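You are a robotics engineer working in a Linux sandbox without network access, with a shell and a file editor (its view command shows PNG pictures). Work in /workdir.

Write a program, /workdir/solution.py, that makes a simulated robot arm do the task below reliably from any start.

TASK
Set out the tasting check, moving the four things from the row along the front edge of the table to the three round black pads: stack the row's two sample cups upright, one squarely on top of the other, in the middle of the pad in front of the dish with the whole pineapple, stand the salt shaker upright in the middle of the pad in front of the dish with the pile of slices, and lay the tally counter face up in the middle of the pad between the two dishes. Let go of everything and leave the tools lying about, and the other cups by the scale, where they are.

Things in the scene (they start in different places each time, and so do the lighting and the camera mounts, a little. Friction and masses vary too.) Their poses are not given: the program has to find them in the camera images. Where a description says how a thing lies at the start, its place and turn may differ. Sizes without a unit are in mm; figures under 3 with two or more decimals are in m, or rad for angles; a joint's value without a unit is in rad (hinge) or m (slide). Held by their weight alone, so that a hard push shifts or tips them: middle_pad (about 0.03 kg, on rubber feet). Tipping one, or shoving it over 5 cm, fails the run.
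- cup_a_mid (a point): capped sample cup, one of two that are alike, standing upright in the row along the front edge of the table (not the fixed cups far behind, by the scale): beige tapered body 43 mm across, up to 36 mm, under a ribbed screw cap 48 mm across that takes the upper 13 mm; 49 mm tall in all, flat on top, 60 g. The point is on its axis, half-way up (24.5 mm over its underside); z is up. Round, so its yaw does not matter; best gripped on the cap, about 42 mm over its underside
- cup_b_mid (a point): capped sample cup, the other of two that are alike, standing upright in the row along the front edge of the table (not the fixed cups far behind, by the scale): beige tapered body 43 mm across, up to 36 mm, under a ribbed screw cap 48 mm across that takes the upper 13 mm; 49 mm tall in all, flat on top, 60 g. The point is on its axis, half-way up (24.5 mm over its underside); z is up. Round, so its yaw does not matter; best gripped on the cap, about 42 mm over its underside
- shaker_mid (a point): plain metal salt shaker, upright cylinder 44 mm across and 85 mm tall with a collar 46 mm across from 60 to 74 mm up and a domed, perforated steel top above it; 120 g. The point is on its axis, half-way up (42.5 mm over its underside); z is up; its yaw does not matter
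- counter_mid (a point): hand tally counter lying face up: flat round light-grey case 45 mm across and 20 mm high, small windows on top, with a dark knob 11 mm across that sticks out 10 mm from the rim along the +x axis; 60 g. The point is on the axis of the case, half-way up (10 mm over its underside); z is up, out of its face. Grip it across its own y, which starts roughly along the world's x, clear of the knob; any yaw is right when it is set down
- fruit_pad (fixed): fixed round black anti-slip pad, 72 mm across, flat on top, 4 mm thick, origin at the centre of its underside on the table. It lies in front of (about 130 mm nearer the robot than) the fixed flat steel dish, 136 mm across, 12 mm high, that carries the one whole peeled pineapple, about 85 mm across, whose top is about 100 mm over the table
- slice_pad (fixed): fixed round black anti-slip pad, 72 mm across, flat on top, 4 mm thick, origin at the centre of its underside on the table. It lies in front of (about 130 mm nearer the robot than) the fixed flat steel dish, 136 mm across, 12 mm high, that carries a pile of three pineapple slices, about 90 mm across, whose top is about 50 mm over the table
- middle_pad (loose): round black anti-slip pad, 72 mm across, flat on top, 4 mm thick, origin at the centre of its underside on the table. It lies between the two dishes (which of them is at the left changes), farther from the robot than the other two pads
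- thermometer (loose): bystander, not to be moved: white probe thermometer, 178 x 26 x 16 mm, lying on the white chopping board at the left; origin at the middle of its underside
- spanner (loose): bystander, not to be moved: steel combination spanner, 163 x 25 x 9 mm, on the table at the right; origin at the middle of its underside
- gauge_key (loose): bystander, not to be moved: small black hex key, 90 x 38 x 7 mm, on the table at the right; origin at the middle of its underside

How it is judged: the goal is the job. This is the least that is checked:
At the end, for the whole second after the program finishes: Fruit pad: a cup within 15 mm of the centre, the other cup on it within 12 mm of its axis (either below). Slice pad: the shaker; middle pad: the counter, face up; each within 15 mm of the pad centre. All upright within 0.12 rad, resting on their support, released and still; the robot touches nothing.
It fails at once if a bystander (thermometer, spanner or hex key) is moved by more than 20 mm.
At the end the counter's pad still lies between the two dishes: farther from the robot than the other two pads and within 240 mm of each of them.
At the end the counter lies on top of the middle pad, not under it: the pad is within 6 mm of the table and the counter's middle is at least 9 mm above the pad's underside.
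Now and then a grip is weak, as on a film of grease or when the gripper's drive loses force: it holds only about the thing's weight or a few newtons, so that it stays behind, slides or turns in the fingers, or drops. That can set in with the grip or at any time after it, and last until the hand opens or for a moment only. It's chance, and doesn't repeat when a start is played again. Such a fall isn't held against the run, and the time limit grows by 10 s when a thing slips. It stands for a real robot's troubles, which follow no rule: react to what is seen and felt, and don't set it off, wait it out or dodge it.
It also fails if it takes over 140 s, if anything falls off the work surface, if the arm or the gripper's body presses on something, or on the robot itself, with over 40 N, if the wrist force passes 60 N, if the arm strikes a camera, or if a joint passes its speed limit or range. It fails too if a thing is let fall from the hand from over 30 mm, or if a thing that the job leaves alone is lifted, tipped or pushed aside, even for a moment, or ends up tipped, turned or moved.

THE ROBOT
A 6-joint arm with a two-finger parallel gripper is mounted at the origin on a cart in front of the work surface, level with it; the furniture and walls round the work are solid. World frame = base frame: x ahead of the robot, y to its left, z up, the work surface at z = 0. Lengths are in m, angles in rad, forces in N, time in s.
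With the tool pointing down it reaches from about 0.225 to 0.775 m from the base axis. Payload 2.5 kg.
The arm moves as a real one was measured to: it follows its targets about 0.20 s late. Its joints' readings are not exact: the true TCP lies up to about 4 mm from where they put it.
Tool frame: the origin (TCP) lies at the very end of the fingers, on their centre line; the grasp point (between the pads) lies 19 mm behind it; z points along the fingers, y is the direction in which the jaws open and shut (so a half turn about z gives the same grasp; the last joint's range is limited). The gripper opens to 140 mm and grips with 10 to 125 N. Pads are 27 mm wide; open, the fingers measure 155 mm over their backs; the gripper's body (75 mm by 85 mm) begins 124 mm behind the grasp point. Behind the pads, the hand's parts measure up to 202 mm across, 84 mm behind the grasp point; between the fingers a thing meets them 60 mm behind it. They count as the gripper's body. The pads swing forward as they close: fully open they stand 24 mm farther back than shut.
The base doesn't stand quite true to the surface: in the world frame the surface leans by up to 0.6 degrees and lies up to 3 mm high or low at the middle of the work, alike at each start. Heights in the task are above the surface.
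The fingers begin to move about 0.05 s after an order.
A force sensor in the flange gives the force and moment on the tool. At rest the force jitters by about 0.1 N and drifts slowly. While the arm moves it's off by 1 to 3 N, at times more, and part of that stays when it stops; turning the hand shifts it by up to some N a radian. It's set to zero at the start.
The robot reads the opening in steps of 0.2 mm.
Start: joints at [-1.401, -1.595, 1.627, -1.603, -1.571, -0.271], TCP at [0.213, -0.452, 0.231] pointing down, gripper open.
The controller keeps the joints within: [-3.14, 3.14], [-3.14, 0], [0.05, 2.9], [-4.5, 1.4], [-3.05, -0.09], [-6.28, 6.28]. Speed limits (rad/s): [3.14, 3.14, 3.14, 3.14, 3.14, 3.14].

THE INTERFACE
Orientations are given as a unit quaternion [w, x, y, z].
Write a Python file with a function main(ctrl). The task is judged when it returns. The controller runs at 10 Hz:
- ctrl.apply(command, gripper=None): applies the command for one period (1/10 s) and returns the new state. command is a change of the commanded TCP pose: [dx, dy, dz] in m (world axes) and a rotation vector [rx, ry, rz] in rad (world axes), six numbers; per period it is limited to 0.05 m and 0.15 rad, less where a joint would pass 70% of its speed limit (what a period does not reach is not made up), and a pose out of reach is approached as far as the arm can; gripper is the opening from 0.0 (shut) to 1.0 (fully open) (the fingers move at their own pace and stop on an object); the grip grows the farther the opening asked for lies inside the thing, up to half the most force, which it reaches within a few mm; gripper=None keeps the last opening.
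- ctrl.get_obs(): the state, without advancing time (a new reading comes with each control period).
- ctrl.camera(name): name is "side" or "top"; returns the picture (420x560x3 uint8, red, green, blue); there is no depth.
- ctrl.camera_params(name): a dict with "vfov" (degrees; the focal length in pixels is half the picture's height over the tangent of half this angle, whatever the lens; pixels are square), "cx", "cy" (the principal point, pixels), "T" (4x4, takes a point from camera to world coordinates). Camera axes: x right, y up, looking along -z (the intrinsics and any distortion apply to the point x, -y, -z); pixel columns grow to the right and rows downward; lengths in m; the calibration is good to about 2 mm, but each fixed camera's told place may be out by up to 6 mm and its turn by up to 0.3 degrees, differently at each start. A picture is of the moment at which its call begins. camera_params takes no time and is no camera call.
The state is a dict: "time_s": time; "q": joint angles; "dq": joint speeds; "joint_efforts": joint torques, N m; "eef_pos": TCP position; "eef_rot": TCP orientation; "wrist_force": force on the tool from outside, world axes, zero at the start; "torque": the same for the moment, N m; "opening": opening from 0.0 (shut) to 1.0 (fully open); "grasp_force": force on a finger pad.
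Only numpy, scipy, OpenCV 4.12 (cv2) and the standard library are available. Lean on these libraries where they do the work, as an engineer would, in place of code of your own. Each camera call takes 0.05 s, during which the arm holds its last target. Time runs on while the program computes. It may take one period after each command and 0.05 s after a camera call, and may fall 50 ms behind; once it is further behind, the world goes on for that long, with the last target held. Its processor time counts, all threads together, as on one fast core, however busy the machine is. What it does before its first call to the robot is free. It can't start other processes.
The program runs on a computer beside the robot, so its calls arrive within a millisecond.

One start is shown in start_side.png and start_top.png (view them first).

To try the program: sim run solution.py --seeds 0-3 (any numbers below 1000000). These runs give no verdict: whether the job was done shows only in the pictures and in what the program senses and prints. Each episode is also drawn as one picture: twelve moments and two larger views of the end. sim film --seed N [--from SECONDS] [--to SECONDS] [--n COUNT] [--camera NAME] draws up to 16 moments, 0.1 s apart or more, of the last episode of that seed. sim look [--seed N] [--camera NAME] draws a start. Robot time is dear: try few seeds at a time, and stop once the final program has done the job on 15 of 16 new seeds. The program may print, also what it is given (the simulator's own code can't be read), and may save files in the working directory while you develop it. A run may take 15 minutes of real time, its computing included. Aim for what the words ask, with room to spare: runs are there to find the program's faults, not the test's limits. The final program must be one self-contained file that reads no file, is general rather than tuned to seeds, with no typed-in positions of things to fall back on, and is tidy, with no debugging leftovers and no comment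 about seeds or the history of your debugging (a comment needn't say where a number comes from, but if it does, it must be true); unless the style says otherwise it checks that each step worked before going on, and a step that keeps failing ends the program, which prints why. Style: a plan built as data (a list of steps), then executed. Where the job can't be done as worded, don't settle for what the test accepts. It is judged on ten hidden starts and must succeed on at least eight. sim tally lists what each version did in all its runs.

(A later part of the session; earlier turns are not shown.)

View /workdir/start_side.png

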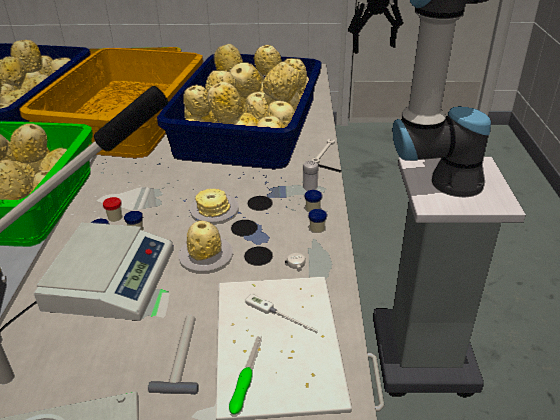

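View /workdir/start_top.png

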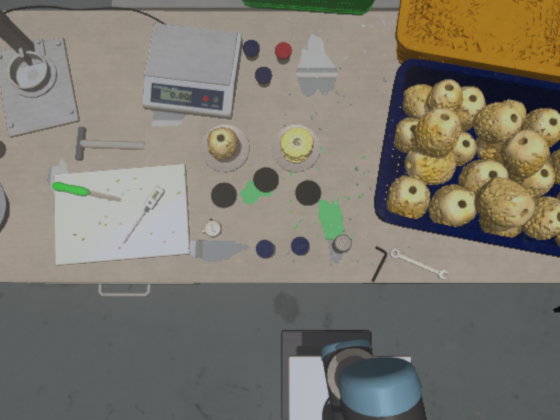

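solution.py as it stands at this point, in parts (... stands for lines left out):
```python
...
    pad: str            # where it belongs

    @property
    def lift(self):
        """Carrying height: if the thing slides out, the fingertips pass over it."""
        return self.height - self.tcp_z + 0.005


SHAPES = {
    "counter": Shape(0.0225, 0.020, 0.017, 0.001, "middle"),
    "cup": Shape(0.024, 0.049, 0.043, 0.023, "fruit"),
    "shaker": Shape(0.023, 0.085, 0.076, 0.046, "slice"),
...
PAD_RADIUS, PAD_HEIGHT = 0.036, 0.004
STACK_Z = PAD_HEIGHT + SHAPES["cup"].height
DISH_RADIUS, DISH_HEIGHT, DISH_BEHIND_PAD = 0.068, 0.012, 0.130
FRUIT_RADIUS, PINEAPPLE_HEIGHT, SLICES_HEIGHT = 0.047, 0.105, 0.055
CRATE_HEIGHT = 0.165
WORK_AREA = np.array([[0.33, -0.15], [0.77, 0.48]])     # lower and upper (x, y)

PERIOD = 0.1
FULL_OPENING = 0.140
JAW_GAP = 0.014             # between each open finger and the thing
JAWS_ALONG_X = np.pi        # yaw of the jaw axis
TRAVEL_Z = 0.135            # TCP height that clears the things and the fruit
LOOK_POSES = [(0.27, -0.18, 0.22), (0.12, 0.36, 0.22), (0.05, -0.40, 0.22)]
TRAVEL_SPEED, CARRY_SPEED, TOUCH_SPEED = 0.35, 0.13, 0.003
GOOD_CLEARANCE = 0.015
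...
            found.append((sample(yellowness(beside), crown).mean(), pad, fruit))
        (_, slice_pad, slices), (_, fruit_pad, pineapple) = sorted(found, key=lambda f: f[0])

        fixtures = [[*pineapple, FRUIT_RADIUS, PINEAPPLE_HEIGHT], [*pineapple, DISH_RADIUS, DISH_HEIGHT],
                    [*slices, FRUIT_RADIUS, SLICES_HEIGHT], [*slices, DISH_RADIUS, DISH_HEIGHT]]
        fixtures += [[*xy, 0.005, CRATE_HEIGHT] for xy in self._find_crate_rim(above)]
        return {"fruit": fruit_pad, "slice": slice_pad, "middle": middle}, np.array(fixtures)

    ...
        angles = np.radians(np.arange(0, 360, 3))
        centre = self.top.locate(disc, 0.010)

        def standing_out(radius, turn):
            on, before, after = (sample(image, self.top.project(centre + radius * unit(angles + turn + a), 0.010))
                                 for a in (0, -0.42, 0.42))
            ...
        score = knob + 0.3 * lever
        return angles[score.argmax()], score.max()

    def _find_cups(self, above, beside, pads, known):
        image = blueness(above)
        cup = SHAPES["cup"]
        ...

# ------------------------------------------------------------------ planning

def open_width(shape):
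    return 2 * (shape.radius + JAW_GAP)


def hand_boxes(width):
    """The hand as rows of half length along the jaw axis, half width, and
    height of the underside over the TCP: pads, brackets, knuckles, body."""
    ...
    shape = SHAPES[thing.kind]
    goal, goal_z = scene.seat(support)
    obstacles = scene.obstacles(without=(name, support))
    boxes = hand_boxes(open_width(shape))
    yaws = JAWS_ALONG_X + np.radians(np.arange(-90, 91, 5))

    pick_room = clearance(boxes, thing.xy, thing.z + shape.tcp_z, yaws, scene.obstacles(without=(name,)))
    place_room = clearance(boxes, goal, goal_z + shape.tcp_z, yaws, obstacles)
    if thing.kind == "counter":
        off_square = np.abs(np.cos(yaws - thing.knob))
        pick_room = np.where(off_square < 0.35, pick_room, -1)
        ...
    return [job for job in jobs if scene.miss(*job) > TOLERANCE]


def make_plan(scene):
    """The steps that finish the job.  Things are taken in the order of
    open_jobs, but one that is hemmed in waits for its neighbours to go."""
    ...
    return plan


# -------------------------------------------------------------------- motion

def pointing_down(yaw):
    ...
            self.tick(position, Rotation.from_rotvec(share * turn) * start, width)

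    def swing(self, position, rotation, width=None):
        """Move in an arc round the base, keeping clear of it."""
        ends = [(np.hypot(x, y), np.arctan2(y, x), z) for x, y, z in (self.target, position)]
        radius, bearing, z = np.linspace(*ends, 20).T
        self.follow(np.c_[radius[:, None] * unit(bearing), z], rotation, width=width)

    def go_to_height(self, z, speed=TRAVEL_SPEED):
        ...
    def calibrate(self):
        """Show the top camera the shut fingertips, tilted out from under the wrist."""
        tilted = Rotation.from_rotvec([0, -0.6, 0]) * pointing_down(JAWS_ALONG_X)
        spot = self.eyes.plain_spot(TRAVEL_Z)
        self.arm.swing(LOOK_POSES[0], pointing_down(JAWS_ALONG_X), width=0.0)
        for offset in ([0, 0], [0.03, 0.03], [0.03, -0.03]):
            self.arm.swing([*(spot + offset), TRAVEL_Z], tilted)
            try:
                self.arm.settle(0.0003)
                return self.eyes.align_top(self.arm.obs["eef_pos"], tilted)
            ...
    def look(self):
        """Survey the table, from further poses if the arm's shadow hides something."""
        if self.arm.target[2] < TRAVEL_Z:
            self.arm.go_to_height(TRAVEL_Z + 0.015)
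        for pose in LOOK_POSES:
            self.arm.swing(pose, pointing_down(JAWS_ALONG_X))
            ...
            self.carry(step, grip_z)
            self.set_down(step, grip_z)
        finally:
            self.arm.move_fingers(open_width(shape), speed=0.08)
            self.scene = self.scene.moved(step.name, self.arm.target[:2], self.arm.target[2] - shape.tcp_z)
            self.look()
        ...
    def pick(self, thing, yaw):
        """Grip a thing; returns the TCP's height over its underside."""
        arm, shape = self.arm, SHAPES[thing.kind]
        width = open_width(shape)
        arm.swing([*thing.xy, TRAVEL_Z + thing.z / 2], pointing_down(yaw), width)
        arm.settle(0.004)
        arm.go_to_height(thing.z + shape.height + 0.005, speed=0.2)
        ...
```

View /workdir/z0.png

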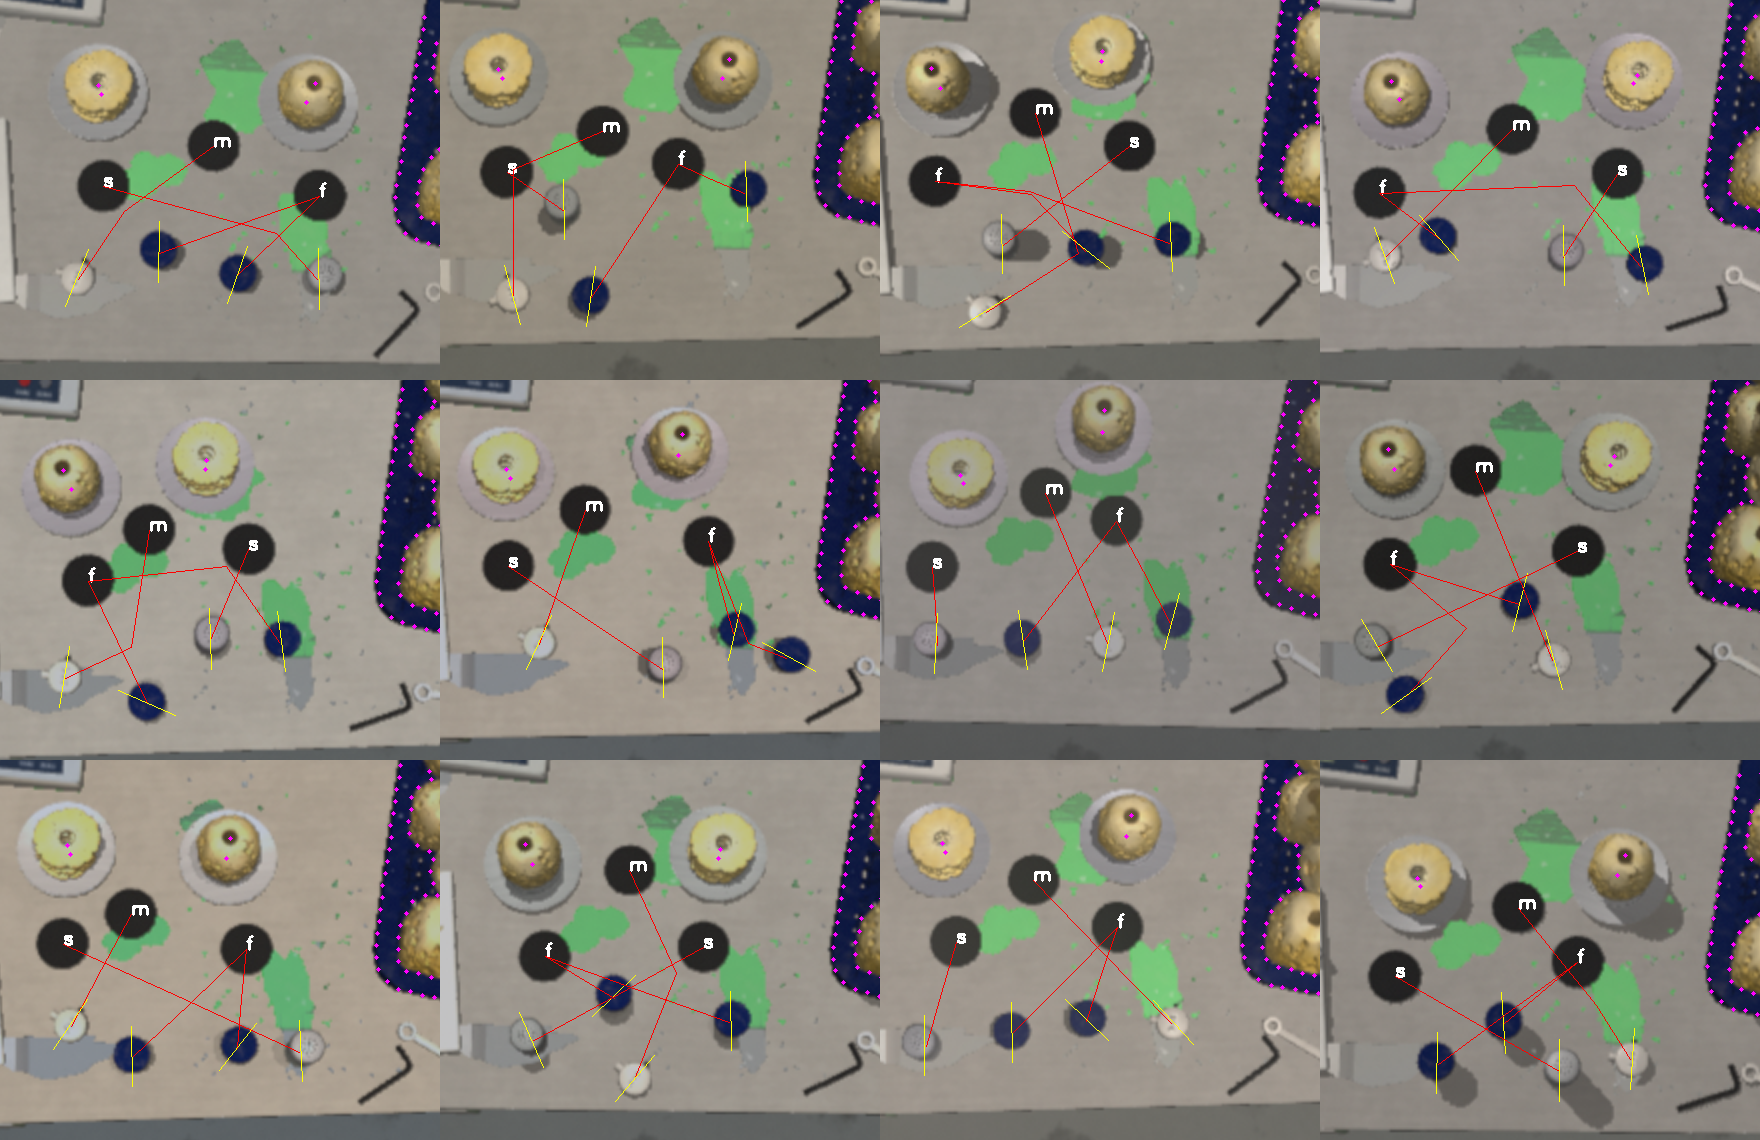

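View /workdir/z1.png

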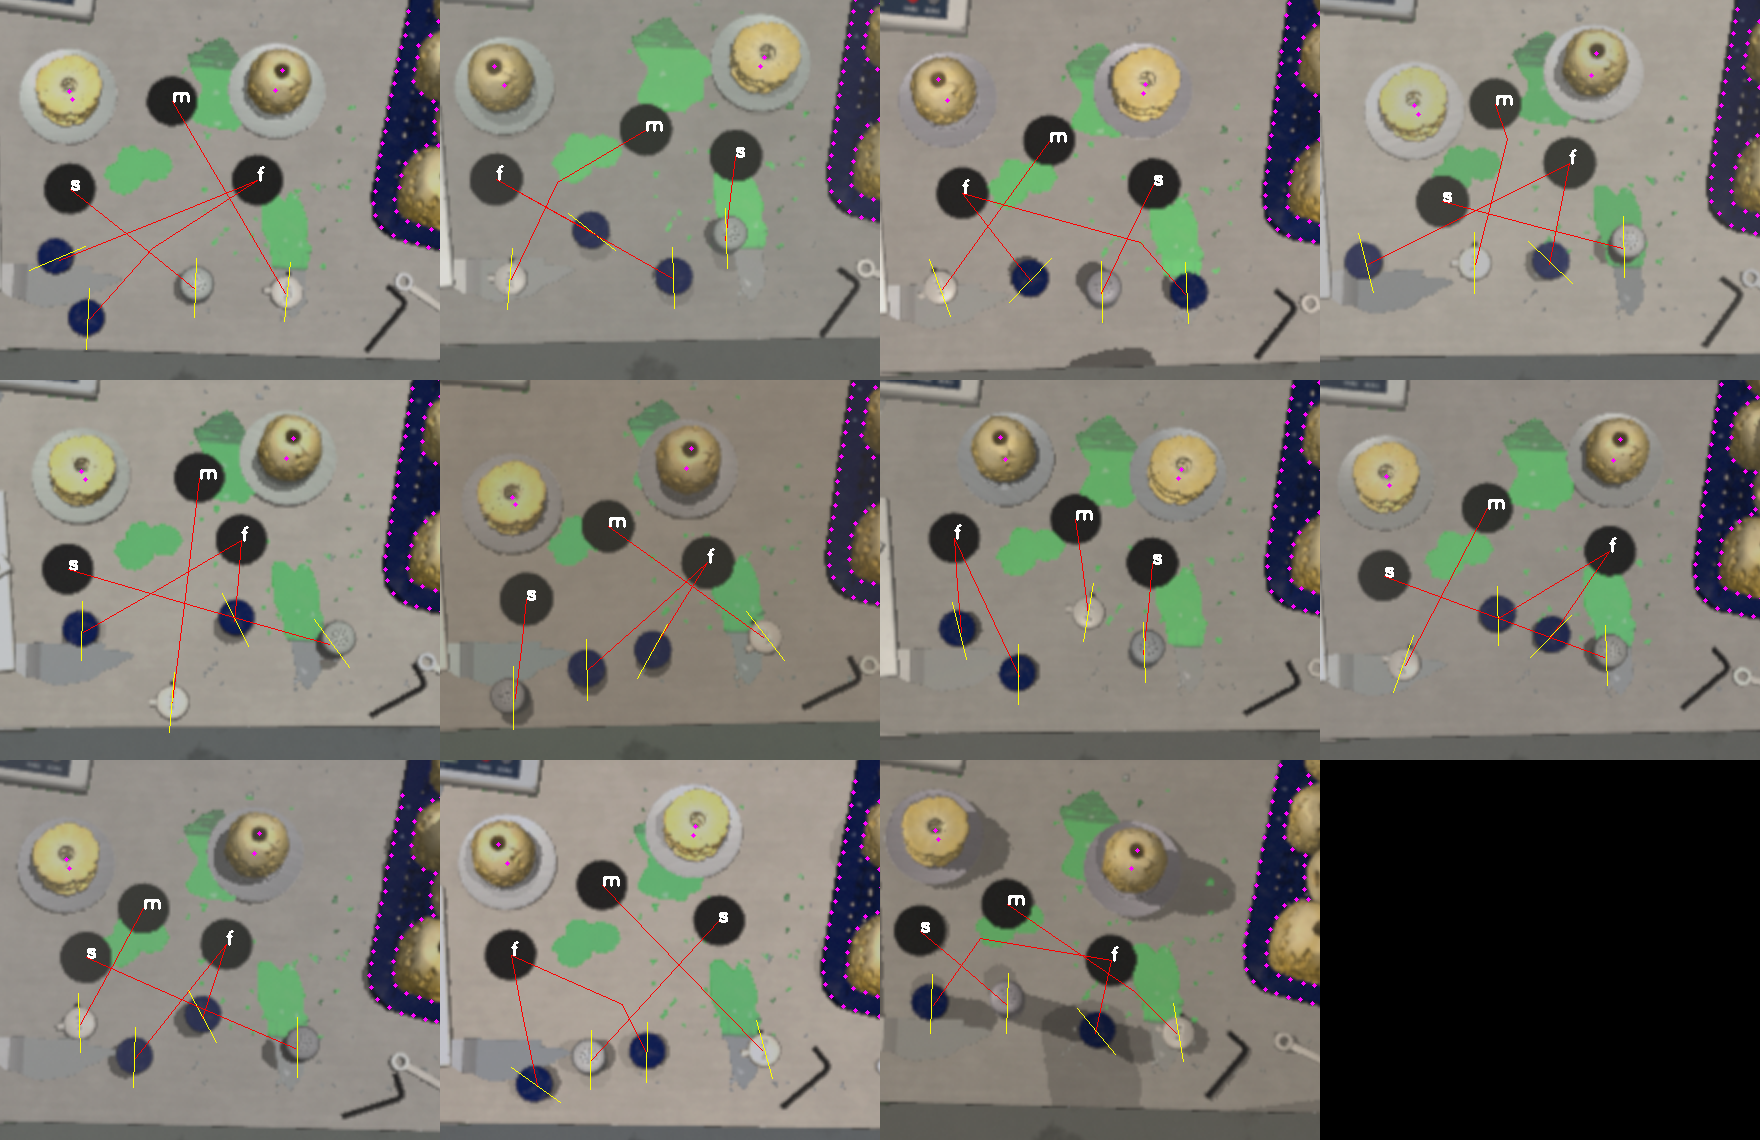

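```bash
cd /workdir; python3 - <<'E'
s=open('solution.py').read()
def rep(a,b):
    global s
    assert s.count(a)==1,a
    s=s.replace(a,b)
rep('''JAW_GAP = 0.014             # between each open finger and the thing
''','''PICK_GAP, RELEASE_GAP = 0.013, 0.008    # between each open finger and the thing
''')
rep('''TRAVEL_Z = 0.135            # TCP height that clears the things and the fruit
''','''TRAVEL_Z = 0.17             # TCP height that clears the things, the fruit and the crate
CALIBRATION_Z = 0.135
SWING_RADIUS = 0.37         # sideways swings stay this near the base, short of the crate
''')
rep('''FRUIT_RADIUS, PINEAPPLE_HEIGHT, SLICES_HEIGHT = 0.047, 0.105, 0.055
''','''FRUIT_RADIUS, PINEAPPLE_HEIGHT, SLICES_HEIGHT = 0.045, 0.105, 0.055
''')
rep('''        fixtures = [[*pineapple, FRUIT_RADIUS, PINEAPPLE_HEIGHT], [*pineapple, DISH_RADIUS, DISH_HEIGHT],
                    [*slices, FRUIT_RADIUS, SLICES_HEIGHT], [*slices, DISH_RADIUS, DISH_HEIGHT]]
''','''        fixtures = [[*pineapple, FRUIT_RADIUS, PINEAPPLE_HEIGHT], [*pineapple, DISH_RADIUS, DISH_HEIGHT],
                    [*slices, FRUIT_RADIUS, SLICES_HEIGHT], [*slices, DISH_RADIUS, DISH_HEIGHT]]
''')
rep('''def open_width(shape):
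    return 2 * (shape.radius + JAW_GAP)


''','')
rep('''    def lift(self):''','''    def lift(self):''')
rep('''        return self.height - self.tcp_z + 0.005
''','''        return self.height - self.tcp_z + 0.005

    def opening(self, gap):
        return 2 * (self.radius + gap)
''')
rep('''    boxes = hand_boxes(open_width(shape))
''','')
rep('''    pick_room = clearance(boxes, thing.xy, thing.z + shape.tcp_z, yaws, scene.obstacles(without=(name,)))
    place_room = clearance(boxes, goal, goal_z + shape.tcp_z, yaws, obstacles)
''','''    pick_room = clearance(hand_boxes(shape.opening(PICK_GAP)), thing.xy, thing.z + shape.tcp_z,
                          yaws, scene.obstacles(without=(name,)))
    place_room = clearance(hand_boxes(shape.opening(RELEASE_GAP)), goal, goal_z + shape.tcp_z,
                           yaws, obstacles)
''')
a=s.index('def make_plan'); b=s.index('# -------------------------------------------------------------------- motion')
s=s[:a]+'''def all_plans(scene):
    jobs = open_jobs(scene)
    if not jobs:
        yield []
    for name, support in jobs:
        step = plan_step(scene, name, support)
        for rest in all_plans(scene.moved(name, *scene.seat(support))):
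            yield [step, *rest]


def make_plan(scene):
    """The steps that finish the job, in the order with the most room and the lowest carrying."""
    return min(all_plans(scene), key=lambda plan: sum(
        5 * max(GOOD_CLEARANCE - step.clearance, 0) + round(step.carry_z, 4) for step in plan))


'''+s[b:]
rep('''        ends = [(np.hypot(x, y), np.arctan2(y, x), z) for x, y, z in (self.target, position)]
        radius, bearing, z = np.linspace(*ends, 20).T
''','''        start, end = ([np.hypot(x, y), np.arctan2(y, x), z] for x, y, z in (self.target, position))
        drawn_in = np.minimum([start, end], [SWING_RADIUS, np.inf, np.inf])
        radius, bearing, z = np.vstack([np.linspace(*drawn_in, 20), end]).T
''')
rep('"""Move in an arc round the base, keeping clear of it."""','"""Draw in, move in an arc round the base, and reach out."""')
rep("spot = self.eyes.plain_spot(TRAVEL_Z)","spot = self.eyes.plain_spot(CALIBRATION_Z)")
rep("""        self.arm.swing(LOOK_POSES[0], pointing_down(JAWS_ALONG_X), width=0.0)
        for offset in ([0, 0], [0.03, 0.03], [0.03, -0.03]):
            self.arm.swing([*(spot + offset), TRAVEL_Z], tilted)
""","""        self.arm.swing([SWING_RADIUS + 0.05, spot[1], TRAVEL_Z], pointing_down(JAWS_ALONG_X), width=0.0)
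        for offset in ([0, 0], [0.03, 0.03], [0.03, -0.03]):
            self.arm.follow([[*(spot + offset), CALIBRATION_Z]], tilted)
""")
rep("self.arm.go_to_height(TRAVEL_Z + 0.015)","self.arm.go_to_height(TRAVEL_Z)")
rep("self.arm.move_fingers(open_width(shape), speed=0.08)","self.arm.move_fingers(max(self.arm.width, shape.opening(RELEASE_GAP)), speed=0.06)")
rep("width = open_width(shape)","width = shape.opening(PICK_GAP)")
rep("arm.swing([*thing.xy, TRAVEL_Z + thing.z / 2], pointing_down(yaw), width)","arm.swing([*thing.xy, TRAVEL_Z], pointing_down(yaw), width)")
a=s.index('        def standing_out'); b=s.index('    def _find_cups')
s=s[:a]+'''        def around(radius, turn):
            return [sample(image, self.top.project(centre + radius * unit(angles + turn + a), 0.010))
                    for a in (0, -0.42, 0.42)]

        knob, *knob_flanks = around(0.029, 0)
        lever, *lever_flanks = around(0.026, -np.pi / 2)
        case = np.median(sample(image, disc + 4 * CIRCLE))
        score = (knob - np.maximum(*knob_flanks) - 1.5 * np.maximum(case - knob, 0)
                 + 0.4 * (np.minimum(*lever_flanks) - lever))
        return angles[score.argmax()], score.max()

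'''+s[b:]
open('solution.py','w').write(s)
E
python3 t5.py
cat > devtail.py <<'E'

# ---- development logging ----
import pickle as _pk, time as _t
_main=main
class _Log:
    def __init__(s,c): s.c=c; s.rows=[]; s.pics=[]; s.marks=[]
    def apply(s,cmd,g=None):
        o=s.c.apply(cmd,g); s.rows.append((o,np.array(cmd),g)); return o
    def get_obs(s): return s.c.get_obs()
    def camera(s,n):
        p=s.c.camera(n); s.pics.append((s.c.get_obs()['time_s'],n,p)); return p
    def camera_params(s,n): return s.c.camera_params(n)
def main(ctrl):
    L=_Log(ctrl)
    def dump(): _pk.dump(dict(rows=L.rows,pics=L.pics,marks=L.marks,par={n:ctrl.camera_params(n) for n in('top','side')}),open('data/run_%.4f.pkl'%ctrl.camera_params('top')['T'][0,3],'wb'))
    def wrap(cls,name):
        f=getattr(cls,name)
        def g(*a,**k):
            L.marks.append((ctrl.get_obs()['time_s'],name)); return f(*a,**k)
        setattr(cls,name,g)
    for n in('look','pick','carry','set_down'): wrap(Job,n)
    al=Eyes.align_top
    def al2(s,*a):
        o=s.top.origin.copy(); al(s,*a); print('  cal',((s.top.origin-o)*1e3).round(1))
    Eyes.align_top=al2
    sv=Eyes.survey
    def sv2(s,k):
        sc=sv(s,k); print('  t=%.1f'%ctrl.get_obs()['time_s'],{n:((t.xy-sc.pads[SHAPES[t.kind].pad])*1e3).round(1).tolist()+[round(t.z*1e3)] for n,t in sc.things.items()}); return sc
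    Eyes.survey=sv2
    try: _main(L)
    finally: dump()
E
cat solution.py devtail.py > dev.py; sim run dev.py --seeds 0; ls data | grep run
```

```text
0 0.08 0.28 [2. 3.] [0.114 0.236] knob 69 55 [('counter', -20, -20, 28, 31), ('cup_a', 5, 5, 35, 17), ('cup_b', 0, 0, 35, 31), ('shaker', 30, 30, 48, 25)]
1 0.06 0.24 [-1. -2.] [0.174 0.078] knob 105 58 [('cup_b', 0, 15, 35, 21), ('cup_a', -5, -5, 35, 26), ('counter', 15, 15, 28, 38), ('shaker', 0, 0, 48, 36)]
2 0.05 0.30 [-1.  3.] [0.166 0.03 ] knob 51 54 [('cup_b', 45, 45, 35, 27), ('counter', -55, 15, 28, 17), ('cup_a', 0, 0, 35, 31), ('shaker', 0, 0, 48, 31)]
3 0.05 0.42 [ 0. -1.] [0.044 0.022] knob 108 55 [('cup_a', 40, 40, 35, 25), ('counter', 20, 20, 28, 8), ('shaker', 0, 0, 48, 33), ('cup_b', 10, 10, 35, 27)]
4 0.05 0.28 [-3.  1.] [0.183 0.044] knob 78 56 [('counter', -10, 15, 28, 15), ('cup_a', 65, 65, 35, 27), ('shaker', 0, 0, 48, 31), ('cup_b', 0, 0, 35, 31)]
5 0.05 0.25 [-1.  1.] [0.011 0.016] knob 66 55 [('counter', -25, -25, 28, 30), ('cup_b', -15, -35, 35, 27), ('cup_a', 60, 60, 35, 12), ('shaker', 0, 0, 48, 31)]
6 0.05 0.07 [0. 1.] [ 0.16  -0.013] knob 81 55 [('counter', -10, 20, 28, 21), ('cup_a', -15, -45, 35, 26), ('cup_b', 0, 0, 35, 31), ('shaker', 0, 0, 48, 30)]
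7 0.06 0.27 [0. 0.] [0.121 0.019] knob 108 54 [('cup_a', -50, -50, 35, 25), ('cup_b', -15, -15, 35, 28), ('counter', 15, 10, 28, 25), ('shaker', 30, 30, 48, 28)]
8 0.05 0.16 [ 1. -3.] [ 0.207 -0.037] knob 57 54 [('counter', -35, -35, 28, 33), ('cup_a', -40, -40, 35, 26), ('cup_b', 0, 0, 35, 31), ('shaker', 0, 0, 48, 32)]
9 0.06 0.32 [1. 4.] [0.214 0.032] knob 51 55 [('counter', -40, -25, 28, 26), ('cup_a', -40, -40, 35, 27), ('cup_b', 0, 0, 35, 31), ('shaker', -5, -5, 48, 24)]
10 0.05 0.25 [0. 2.] [-0.128  0.015] knob 78 54 [('counter', 0, 0, 28, 28), ('cup_a', 45, 45, 35, 27), ('cup_b', 0, 0, 35, 31), ('shaker', 0, 0, 48, 33)]
11 0.06 0.62 [-7. -1.] [ 0.144 -0.047] knob 81 57 [('counter', -5, -5, 28, 24), ('cup_a', 5, 20, 35, 25), ('cup_b', 0, 0, 35, 31), ('shaker', 0, 0, 48, 33)]
12 0.06 0.30 [-1. -1.] [ 0.015 -0.13 ] knob 87 54 [('counter', -5, -5, 28, 43), ('cup_b', -60, -60, 35, 26), ('cup_a', 0, 0, 35, 31), ('shaker', 0, 0, 48, 33)]
13 0.05 0.18 [ 3. -1.] [0.127 0.2  ] knob 87 55 [('counter', -5, -5, 28, 59), ('cup_b', 45, 45, 35, 27), ('cup_a', 0, 0, 35, 28), ('shaker', 0, 0, 48, 34)]
14 0.06 0.29 [-3. -1.] [0.232 0.082] knob 114 57 [('counter', 25, 25, 28, 35), ('cup_a', -40, -40, 35, 27), ('cup_b', 0, 0, 35, 31), ('shaker', 0, 0, 48, 33)]
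15 0.06 0.30 [1. 0.] [ 0.105 -0.112] knob 90 55 [('counter', 0, 5, 28, 24), ('cup_b', 40, 40, 35, 25), ('cup_a', 0, 0, 35, 30), ('shaker', 0, 0, 48, 30)]
16 0.06 0.16 [-3.  0.] [0.266 0.021] knob 87 54 [('counter', -5, -5, 28, 35), ('cup_a', 20, 20, 35, 27), ('cup_b', 0, 0, 35, 31), ('shaker', 35, 35, 48, 25)]
17 0.05 0.28 [-1. -3.] [-0.02   0.023] knob 123 57 [('counter', 30, 25, 28, 26), ('cup_a', -30, -30, 35, 25), ('cup_b', 0, 0, 35, 31), ('shaker', 0, 0, 48, 36)]
18 0.05 0.08 [0. 1.] [0.124 0.032] knob 78 55 [('counter', -10, -10, 28, 30), ('cup_b', 10, 10, 35, 25), ('cup_a', 0, 0, 35, 31), ('shaker', 0, 0, 48, 30)]
19 0.05 0.23 [-2. -1.] [0.105 0.009] knob 72 56 [('counter', -20, -20, 28, 53), ('cup_a', -40, -40, 35, 19), ('cup_b', 0, 0, 35, 31), ('shaker', 0, 0, 48, 34)]
20 the shaker and the counter were not both seen upright
21 0.05 0.41 [5. 0.] [0.05  0.054] knob 102 53 [('counter', 5, -5, 28, 26), ('cup_a', 20, 20, 35, 25), ('cup_b', 0, 0, 35, 31), ('shaker', 0, 0, 48, 26)]
22 0.06 0.12 [1. 1.] [ 0.274 -0.05 ] knob 102 54 [('counter', 15, 15, 28, 25), ('cup_b', 55, 55, 35, 26), ('cup_a', 0, 0, 35, 31), ('shaker', 0, 0, 48, 31)]
23 0.06 0.60 [0. 1.] [0.138 0.133] knob 81 54 [('counter', 10, 5, 28, 26), ('cup_a', 35, 35, 35, 27), ('shaker', 0, 0, 48, 34), ('cup_b', -30, -30, 35, 28)]
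seed 0: ran (73.43 s, 0.33 s of it while the program computed)
  peaks (forces smoothed over 0.04 s; joint_speed as a share of its limit): {'wrist_N': 10.76, 'joint_speed': 0.53}
  printed:
      cal [-1.3  0.7  0. ]
      t=6.5 {'counter': [-181.9, 180.2, 0], 'shaker': [-125.8, -286.4, 0], 'cup_a': [-109.7, 112.9, 0], 'cup_b': [-79.3, 215.8, 0]}
    plan: counter on middle, cup_a on fruit, cup_b on cup_a, shaker on slice
      t=24.8 {'counter': [0.3, -0.7, 4], 'shaker': [-125.8, -286.4, 0], 'cup_a': [-109.7, 112.9, 0], 'cup_b': [-79.2, 215.8, 0]}
    counter is on middle, 0.8 mm from the middle
      t=39.9 {'counter': [0.3, -0.7, 4], 'shaker': [-125.8, -286.4, 0], 'cup_a': [-0.1, 0.1, 4], 'cup_b': [-79.2, 215.8, 0]}
    cup_a is on fruit, 0.2 mm from the middle
      t=55.4 {'counter': [0.3, -0.8, 4], 'shaker': [-125.9, -286.4, 0], 'cup_a': [-0.1, 0.1, 4], 'cup_b': [0.4, 0.4, 53]}
    cup_b is on cup_a, 0.6 mm from the middle
      t=72.1 {'counter': [0.3, -0.8, 4], 'shaker': [1.7, -0.4, 4], 'cup_a': [-0.1, 0.1, 4], 'cup_b': [0.4, 0.4, 53]}
    shaker is on slice, 1.8 mm from the middle
    done: the tasting check is set out
seed 0 drawn, picture: /workdir/pics/film_28_0.png
1 run
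run_0.3200.pkl
```

View /workdir/pics/film_28_0.png

```bash
cd /workdir; cat > tr.py <<'E'
import pickle,sys,numpy as np
d=pickle.load(open(sys.argv[1],'rb')); t0,t1=float(sys.argv[2]),float(sys.argv[3])
print([(round(t,1),n) for t,n in d['marks']])
for o,c,g in d['rows']:
    if t0<=o['time_s']<=t1: print('%.1f'%o['time_s'],(o['eef_pos']*1e3).round(1),o['wrist_force'].round(1),'w%.1f'%(o['opening']*140),'F%.1f'%o['grasp_force'],None if g is None else round(g*140,1))
E
python3 tr.py data/run_0.3200.pkl 10 22.5;  python3 tr.py data/run_0.3200.pkl 49 53.5
```

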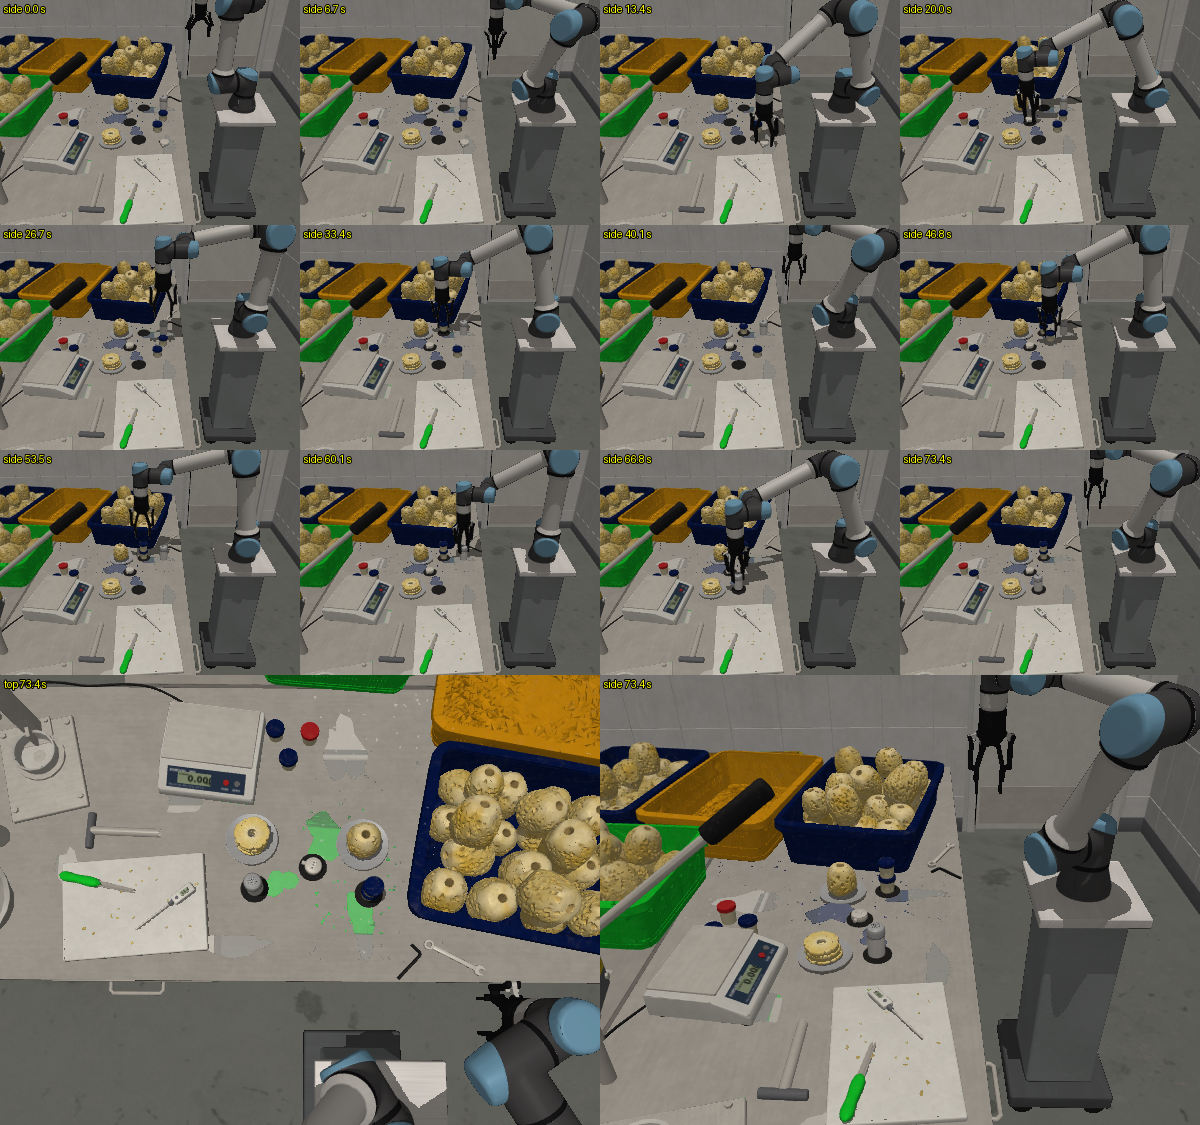

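```text
[(4.0, 'look'), (6.7, 'pick'), (15.4, 'carry'), (18.4, 'set_down'), (21.8, 'look'), (24.8, 'pick'), (29.4, 'carry'), (31.8, 'set_down'), (37.3, 'look'), (39.9, 'pick'), (44.9, 'carry'), (48.8, 'set_down'), (53.0, 'look'), (55.4, 'pick'), (60.0, 'carry'), (63.7, 'set_down'), (68.9, 'look')]
10.1 [450.9 346.1  67.9] [ 5.9 -3.4 -0.7] w71.0 F0.0 None
10.2 [450.8 346.   52. ] [ 5.3 -3.1 -0.8] w71.0 F0.0 None
10.3 [450.6 345.9  39.7] [ 5.3 -3.9 -0.9] w71.0 F0.0 None
10.4 [450.5 345.9  31.5] [ 5.5 -4.  -0.6] w71.0 F0.0 None
10.5 [450.5 345.9  26.9] [ 6.1 -3.3 -0.1] w71.0 F0.0 None
10.6 [450.5 345.9  23.8] [ 5.6 -4.   0.1] w71.0 F0.0 None
10.7 [450.6 345.9  20.6] [ 6.2 -4.   0.6] w71.0 F0.0 None
10.8 [450.6 345.9  16.7] [ 5.3 -3.7  0.3] w71.0 F0.0 None
10.9 [450.5 345.9  12.9] [ 5.4 -3.8  0. ] w71.0 F0.0 None
11.0 [450.5 345.8   9.8] [ 5.8 -3.6 -0.3] w71.0 F0.0 None
11.1 [450.5 345.8   7.7] [ 5.8 -3.6 -0.4] w71.0 F0.0 None
11.2 [450.5 345.9   6.6] [ 5.3 -3.8 -0.2] w71.0 F0.0 None
11.3 [450.5 345.9   6.2] [ 5.5 -3.8 -0.2] w71.0 F0.0 None
11.4 [450.5 345.8   6. ] [ 5.2 -3.8 -0.1] w71.0 F0.0 None
11.5 [450.5 345.8   5.9] [ 5.3 -3.8 -0.4] w71.0 F0.0 None
11.6 [450.5 345.9   5.6] [ 5.5 -3.6 -0.1] w71.0 F0.0 None
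11.7 [450.5 345.9   5.3] [ 5.4 -4.  -0. ] w71.0 F0.0 None
11.8 [450.5 345.9   5. ] [ 5.6 -3.9 -0.1] w71.0 F0.0 None
11.9 [450.5 345.9   4.7] [ 5.4 -3.9 -0. ] w71.0 F0.0 None
12.0 [450.5 345.9   4.4] [ 5.8 -3.6 -0.2] w71.0 F0.0 None
12.1 [450.5 345.9   4.1] [ 6.1 -4.1 -0.2] w71.0 F0.0 None
12.2 [450.5 345.9   3.8] [ 5.8 -3.8 -0.2] w71.0 F0.0 None
12.3 [450.5 345.9   3.5] [ 5.6 -4.  -0.2] w71.0 F0.0 None
12.4 [450.5 345.8   3.2] [ 5.8 -3.6 -0. ] w71.0 F0.0 None
12.5 [450.5 345.9   3. ] [ 5.6 -3.4  0. ] w71.0 F0.0 None
12.6 [450.5 345.8   2.6] [ 5.8 -3.4 -0.1] w71.0 F0.0 None
12.7 [450.5 345.9   2.4] [ 5.5 -3.8 -0. ] w71.0 F0.0 None
12.8 [450.5 345.9   2. ] [ 5.8 -3.7  0.1] w71.0 F0.0 None
12.9 [450.5 345.9   1.7] [ 5.8 -3.7  0.1] w71.0 F0.0 None
13.0 [450.5 345.8   1.5] [ 5.9 -3.9  0.3] w71.0 F0.0 None
13.1 [450.5 345.9   1.2] [ 6.2 -3.6  0.2] w71.0 F0.0 None
13.2 [450.5 345.9   0.9] [ 5.8 -3.5  0.3] w71.0 F0.0 None
13.3 [450.5 345.9   0.5] [ 5.7 -3.7 -0. ] w71.0 F0.0 None
13.4 [4.505e+02 3.459e+02 3.000e-01] [ 5.6 -3.7  0.1] w71.0 F0.0 None
13.5 [ 4.505e+02  3.459e+02 -1.000e-01] [ 5.5 -3.5 -0. ] w71.0 F0.0 None
13.6 [ 4.505e+02  3.458e+02 -4.000e-01] [ 5.3 -3.6  0. ] w71.0 F0.0 None
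13.7 [450.5 345.9  -0.6] [ 5.8 -3.7  0. ] w71.0 F0.0 None
13.8 [450.6 345.9  -0.9] [ 4.4 -4.3  3.3] w71.0 F1.6 None
13.9 [450.6 345.9  -1. ] [ 3.1 -5.1  5.7] w71.0 F2.8 None
14.0 [450.5 345.8  -0.8] [ 5.4 -3.8  0. ] w71.0 F0.0 None
14.1 [450.5 345.9  -0. ] [ 5.6 -3.5 -0.1] w71.0 F0.0 None
14.2 [450.5 345.8   1.2] [ 5.6 -3.4  0. ] w71.0 F0.0 None
14.3 [450.5 345.9   2.6] [ 5.3 -4.  -0.2] w71.0 F0.0 None
14.4 [450.5 345.9   4. ] [ 5.5 -3.7 -0.2] w71.0 F0.0 None
14.5 [450.5 345.9   4.9] [ 5.8 -3.9 -0.2] w71.0 F0.0 None
14.6 [450.6 345.9   5.2] [ 5.7 -4.  -0.1] w71.0 F0.0 None
14.7 [450.5 345.8   5.3] [ 5.7 -4.  -0.3] w66.1 F0.0 65.9
14.8 [450.5 345.9   5.4] [ 5.9 -3.8 -0.4] w61.1 F0.0 60.7
14.9 [450.5 345.9   5.4] [ 5.6 -3.7 -0.5] w55.9 F0.0 55.6
15.0 [450.5 345.9   5.3] [ 5.6 -4.  -0.4] w50.7 F0.0 50.4
15.1 [450.6 345.9   5.4] [ 5.9 -3.9 -0.3] w45.6 F0.0 45.3
15.2 [450.8 346.    5.8] [ 4.5 -4.3  4.5] w42.0 F47.2 40.1
15.3 [450.9 346.    5.9] [ 5.  -4.4  6.6] w41.2 F61.9 35.0
15.4 [450.9 346.    5.8] [ 4.8 -4.1  6. ] w41.2 F61.9 None
15.5 [450.9 346.    5.9] [ 6.4 -3.7  2.2] w41.2 F61.7 None
15.6 [450.5 345.8   6.4] [ 5.8 -4.  -1.3] w41.2 F61.6 None
15.7 [450.4 345.8   8.5] [ 6.2 -3.7 -1.5] w41.2 F61.6 None
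15.8 [450.4 345.8  12.3] [ 5.8 -3.8 -1.2] w41.2 F61.6 None
15.9 [450.5 345.9  17.7] [ 5.8 -3.3 -1.1] w41.2 F61.6 None
16.0 [450.5 345.9  23.2] [ 5.9 -3.4 -1. ] w41.2 F61.6 None
16.1 [450.6 345.9  27.8] [ 6.  -4.  -0.9] w41.2 F61.6 None
16.2 [450.8 345.7  30.9] [ 5.5 -3.7 -0.8] w41.2 F61.6 None
16.3 [452.  344.9  32.4] [ 5.3 -3.9 -0.6] w41.2 F61.6 None
16.4 [455.5 342.7  33. ] [ 5.  -3.9 -0.7] w41.2 F61.6 None
16.5 [461.4 338.7  33.2] [ 4.9 -3.4 -0.6] w41.2 F61.6 None
16.6 [469.8 333.2  33.3] [ 5.2 -3.2 -0.7] w41.2 F61.6 None
16.7 [479.7 326.8  33.3] [ 5.4 -3.3 -0.4] w41.2 F61.6 None
16.8 [490.2 319.9  33.3] [ 5.2 -3.7 -0.8] w41.2 F61.6 None
16.9 [500.9 312.8  33.3] [ 5.9 -3.8 -0.6] w41.2 F61.6 None
17.0 [511.7 305.7  33.4] [ 5.1 -4.  -0.7] w41.2 F61.6 None
17.1 [522.5 298.5  33.4] [ 5.6 -4.2 -0.7] w41.2 F61.6 None
17.2 [533.  291.   33.3] [ 5.6 -3.2 -0.3] w41.2 F61.6 None
17.3 [542.4 282.3  33.3] [ 5.7 -3.6 -0.6] w41.2 F61.6 None
17.4 [550.9 272.6  33.3] [ 5.6 -3.7 -1.1] w41.2 F61.6 None
17.5 [559.  262.5  33.3] [ 5.8 -3.9 -1.1] w41.2 F61.6 None
17.6 [567.  252.3  33.3] [ 5.4 -2.4 -1.9] w41.2 F61.6 None
17.7 [574.8 242.   33.3] [ 5.  -3.3 -0.6] w41.2 F61.6 None
17.8 [582.7 231.6  33.3] [ 5.2 -3.5 -1.1] w41.2 F61.6 None
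17.9 [590.5 221.3  33.3] [ 5.8 -3.4 -0.9] w41.2 F61.6 None
18.0 [598.4 210.9  33.3] [ 5.5 -3.1 -0.3] w41.2 F61.6 None
18.1 [606.2 200.6  33.3] [ 5.4 -2.8 -0.5] w41.2 F61.6 None
18.2 [613.9 190.3  33.4] [ 5.7 -3.8 -1.2] w41.2 F61.6 None
18.3 [620.8 181.2  33.3] [ 5.8 -3.9 -1.1] w41.2 F61.6 None
18.4 [626.1 174.2  33.3] [ 5.7 -4.2 -0.1] w41.2 F61.6 None
18.5 [629.6 169.4  33.3] [ 6.1 -4.  -1. ] w41.2 F61.6 None
18.6 [631.3 167.1  33.3] [ 5.6 -3.5 -0.4] w41.2 F61.6 None
18.7 [632.  166.2  33.3] [ 5.4 -3.5 -1. ] w41.2 F61.6 None
18.8 [632.2 165.9  33.3] [ 5.3 -3.5 -0.9] w41.2 F61.6 None
18.9 [632.3 165.7  33.3] [ 5.6 -3.5 -0.8] w41.2 F61.6 40.2
19.0 [632.4 165.7  33.3] [ 5.3 -3.3 -0.9] w41.2 F61.6 40.2
19.1 [632.4 165.7  33.3] [ 5.5 -3.5 -0.9] w41.2 F61.6 40.2
19.2 [632.4 165.7  33.2] [ 5.8 -3.4 -0.8] w41.2 F61.6 None
19.3 [632.4 165.7  32.6] [ 5.4 -3.5 -0.8] w41.2 F61.6 None
19.4 [632.4 165.6  31.4] [ 5.2 -3.8 -1. ] w41.2 F61.6 None
19.5 [632.4 165.6  30. ] [ 5.4 -3.7 -0.6] w41.2 F61.6 None
19.6 [632.4 165.7  28.6] [ 6.  -3.7 -0.3] w41.2 F61.6 None
19.7 [632.4 165.6  27.1] [ 5.5 -3.2 -0.5] w41.2 F61.6 None
19.8 [632.4 165.7  25.6] [ 5.8 -3.7 -0.4] w41.2 F61.6 None
19.9 [632.4 165.7  24.1] [ 5.5 -4.1 -0.6] w41.2 F61.6 None
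20.0 [632.4 165.7  22.6] [ 5.8 -3.9 -0.2] w41.2 F61.6 None
20.1 [632.4 165.6  21.1] [ 6.  -3.6 -0.7] w41.2 F61.6 None
20.2 [632.4 165.7  19.6] [ 5.7 -3.7 -0.3] w41.2 F61.6 None
20.3 [632.4 165.7  18.1] [ 5.8 -3.7 -0.6] w41.2 F61.6 None
20.4 [632.4 165.7  16.6] [ 5.6 -4.2 -0.2] w41.2 F61.6 None
20.5 [632.4 165.7  15.3] [ 5.8 -4.  -0.6] w41.2 F61.6 None
20.6 [632.4 165.7  14.5] [ 5.9 -3.8 -0.6] w41.2 F61.6 None
20.7 [632.4 165.6  13.8] [ 6.1 -3.6 -0.7] w41.2 F61.6 None
20.8 [632.4 165.7  13.3] [ 5.8 -3.6 -0.4] w41.2 F61.6 None
20.9 [632.4 165.7  12.8] [ 5.7 -3.6 -0.6] w41.2 F61.6 None
21.0 [632.5 165.7  12.5] [ 2.7 -4.   5.8] w41.2 F62.0 None
21.1 [632.5 165.7  12.4] [ 1.3 -4.1  8.4] w41.2 F62.2 None
21.2 [632.5 165.6  12.5] [ 4.4 -3.7  2.7] w41.2 F61.8 None
21.3 [632.5 165.7  12.5] [ 5.7 -3.5  0.1] w46.0 F0.0 46.1
21.4 [632.4 165.7  12.6] [ 5.7 -3.6  0.1] w50.7 F0.0 51.1
21.5 [632.5 165.7  12.7] [ 5.5 -3.7 -0. ] w55.7 F0.0 56.0
21.6 [632.5 165.6  12.7] [ 5.9 -3.4  0.1] w60.7 F0.0 61.0
21.7 [632.4 165.7  12.7] [ 5.8 -3.6 -0. ] w61.1 F0.0 None
21.8 [632.5 165.7  12.7] [ 5.9 -3.4  0.1] w61.1 F0.0 None
21.9 [632.3 165.7  13. ] [ 5.8 -3.7 -0.1] w61.1 F0.0 None
22.0 [632.3 165.6  16.9] [ 5.3 -3.4 -1.1] w61.1 F0.0 None
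22.1 [632.3 165.7  26.8] [ 6.2 -3.9 -0.8] w61.1 F0.0 None
22.2 [632.5 165.6  44. ] [ 5.5 -3.4 -1.8] w61.1 F0.0 None
22.3 [633.  165.7  68.4] [ 5.8 -3.4 -0.4] w61.1 F0.0 None
22.4 [633.5 165.7  96.8] [ 5.7 -2.4 -0.3] w61.1 F0.0 None
22.5 [633.7 165.8 123.4] [ 5.1 -3.4  0.2] w61.1 F0.0 None
[(4.0, 'look'), (6.7, 'pick'), (15.4, 'carry'), (18.4, 'set_down'), (21.8, 'look'), (24.8, 'pick'), (29.4, 'carry'), (31.8, 'set_down'), (37.3, 'look'), (39.9, 'pick'), (44.9, 'carry'), (48.8, 'set_down'), (53.0, 'look'), (55.4, 'pick'), (60.0, 'carry'), (63.7, 'set_down'), (68.9, 'look')]
49.1 [563.9  23.4 106.9] [ 3.8 -1.5 -0.3] w45.4 F61.8 None
49.2 [564.1  23.  107. ] [ 3.1 -1.  -0.4] w45.4 F61.8 None
49.3 [564.1  22.9 107. ] [ 3.2 -1.1 -0.6] w45.4 F61.8 44.4
49.4 [564.1  22.8 107. ] [ 3.3 -1.  -0.3] w45.4 F61.8 44.4
49.5 [564.2  22.8 107. ] [ 3.5 -1.2 -0.4] w45.4 F61.8 44.4
49.6 [564.2  22.8 106.9] [ 3.3 -1.2 -0.3] w45.4 F61.8 None
49.7 [564.2  22.8 106.2] [ 3.7 -1.3 -0.6] w45.4 F61.8 None
49.8 [564.2  22.8 105.1] [ 3.3 -1.7 -0.2] w45.4 F61.8 None
49.9 [564.2  22.8 103.7] [ 3.6 -1.4 -0.4] w45.4 F61.8 None
50.0 [564.2  22.8 102.2] [ 3.5 -1.5 -0.5] w45.4 F61.8 None
50.1 [564.2  22.8 100.8] [ 3.8 -1.1 -0.7] w45.4 F61.8 None
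50.2 [564.2  22.8  99.2] [ 3.6 -1.1 -0.7] w45.4 F61.8 None
50.3 [564.2  22.8  97.8] [ 3.6 -1.5 -0.4] w45.4 F61.8 None
50.4 [564.1  22.8  96.2] [ 3.7 -1.4 -0.2] w45.4 F61.8 None
50.5 [564.2  22.8  94.7] [ 3.4 -1.6 -0.4] w45.4 F61.8 None
50.6 [564.1  22.8  93.2] [ 3.7 -1.3 -0.6] w45.4 F61.8 None
50.7 [564.2  22.8  91.8] [ 3.4 -0.9 -0.3] w45.4 F61.8 None
50.8 [564.2  22.8  90.3] [ 3.5 -1.5 -0.4] w45.4 F61.8 None
50.9 [564.2  22.8  88.8] [ 3.4 -1.2 -0.3] w45.4 F61.8 None
51.0 [564.2  22.8  87.3] [ 3.3 -1.4 -0.5] w45.4 F61.8 None
51.1 [564.2  22.8  85.8] [ 3.3 -1.4 -0.3] w45.4 F61.8 None
51.2 [564.2  22.8  84.3] [ 3.4 -1.6 -0.6] w45.4 F61.8 None
51.3 [564.1  22.8  82.8] [ 3.6 -1.2 -0.3] w45.4 F61.8 None
51.4 [564.1  22.8  81.7] [ 3.9 -1.4 -0.6] w45.4 F61.8 None
51.5 [564.1  22.8  81. ] [ 3.6 -1.3 -0.5] w45.4 F61.8 None
51.6 [564.2  22.8  80.4] [ 3.6 -1.1 -0.6] w45.4 F61.8 None
51.7 [564.2  22.8  79.9] [ 3.6 -1.2 -0.5] w45.4 F61.8 None
51.8 [564.1  22.8  79.4] [ 3.5 -1.5 -0.3] w45.4 F61.8 None
51.9 [564.1  22.8  78.9] [ 3.7 -1.5 -0.6] w45.4 F61.8 None
52.0 [564.1  22.8  78.4] [ 3.6 -1.5 -0.7] w45.4 F61.8 None
52.1 [564.2  22.8  77.9] [ 3.7 -1.5 -0.5] w45.4 F61.8 None
52.2 [564.3  22.8  77.7] [ 1.3 -1.2  6.9] w45.4 F62.3 None
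52.3 [564.3  22.8  77.6] [-0.5 -1.1 10.1] w45.4 F62.6 None
52.4 [564.3  22.8  77.7] [ 2.6 -1.5  2.2] w45.4 F62.0 None
52.5 [564.2  22.8  77.7] [ 3.7 -1.8 -0.2] w49.7 F0.0 50.0
52.6 [564.2  22.8  77.8] [ 3.5 -1.7 -0.4] w54.5 F0.0 54.7
52.7 [564.2  22.8  77.9] [ 3.5 -1.5 -0.4] w59.1 F0.0 59.3
52.8 [564.2  22.8  77.9] [ 3.5 -1.7 -0.4] w63.7 F0.0 64.0
52.9 [564.2  22.8  77.9] [ 3.5 -1.6 -0.4] w64.1 F0.0 None
53.0 [564.2  22.8  77.9] [ 3.2 -1.7 -0.4] w64.1 F0.0 None
53.1 [564.1  22.8  78.3] [ 3.5 -1.5 -0.7] w64.1 F0.0 None
53.2 [564.   22.8  82. ] [ 3.5 -1.5 -0.7] w64.1 F0.0 None
53.3 [564.1  22.8  91.8] [ 3.5 -1.8 -1.1] w64.1 F0.0 None
53.4 [564.4  22.7 108.2] [ 3.1 -1.2 -1.2] w64.1 F0.0 None
53.5 [564.8  22.6 128.2] [ 3.1 -1.6  1.1] w64.1 F0.0 None
```

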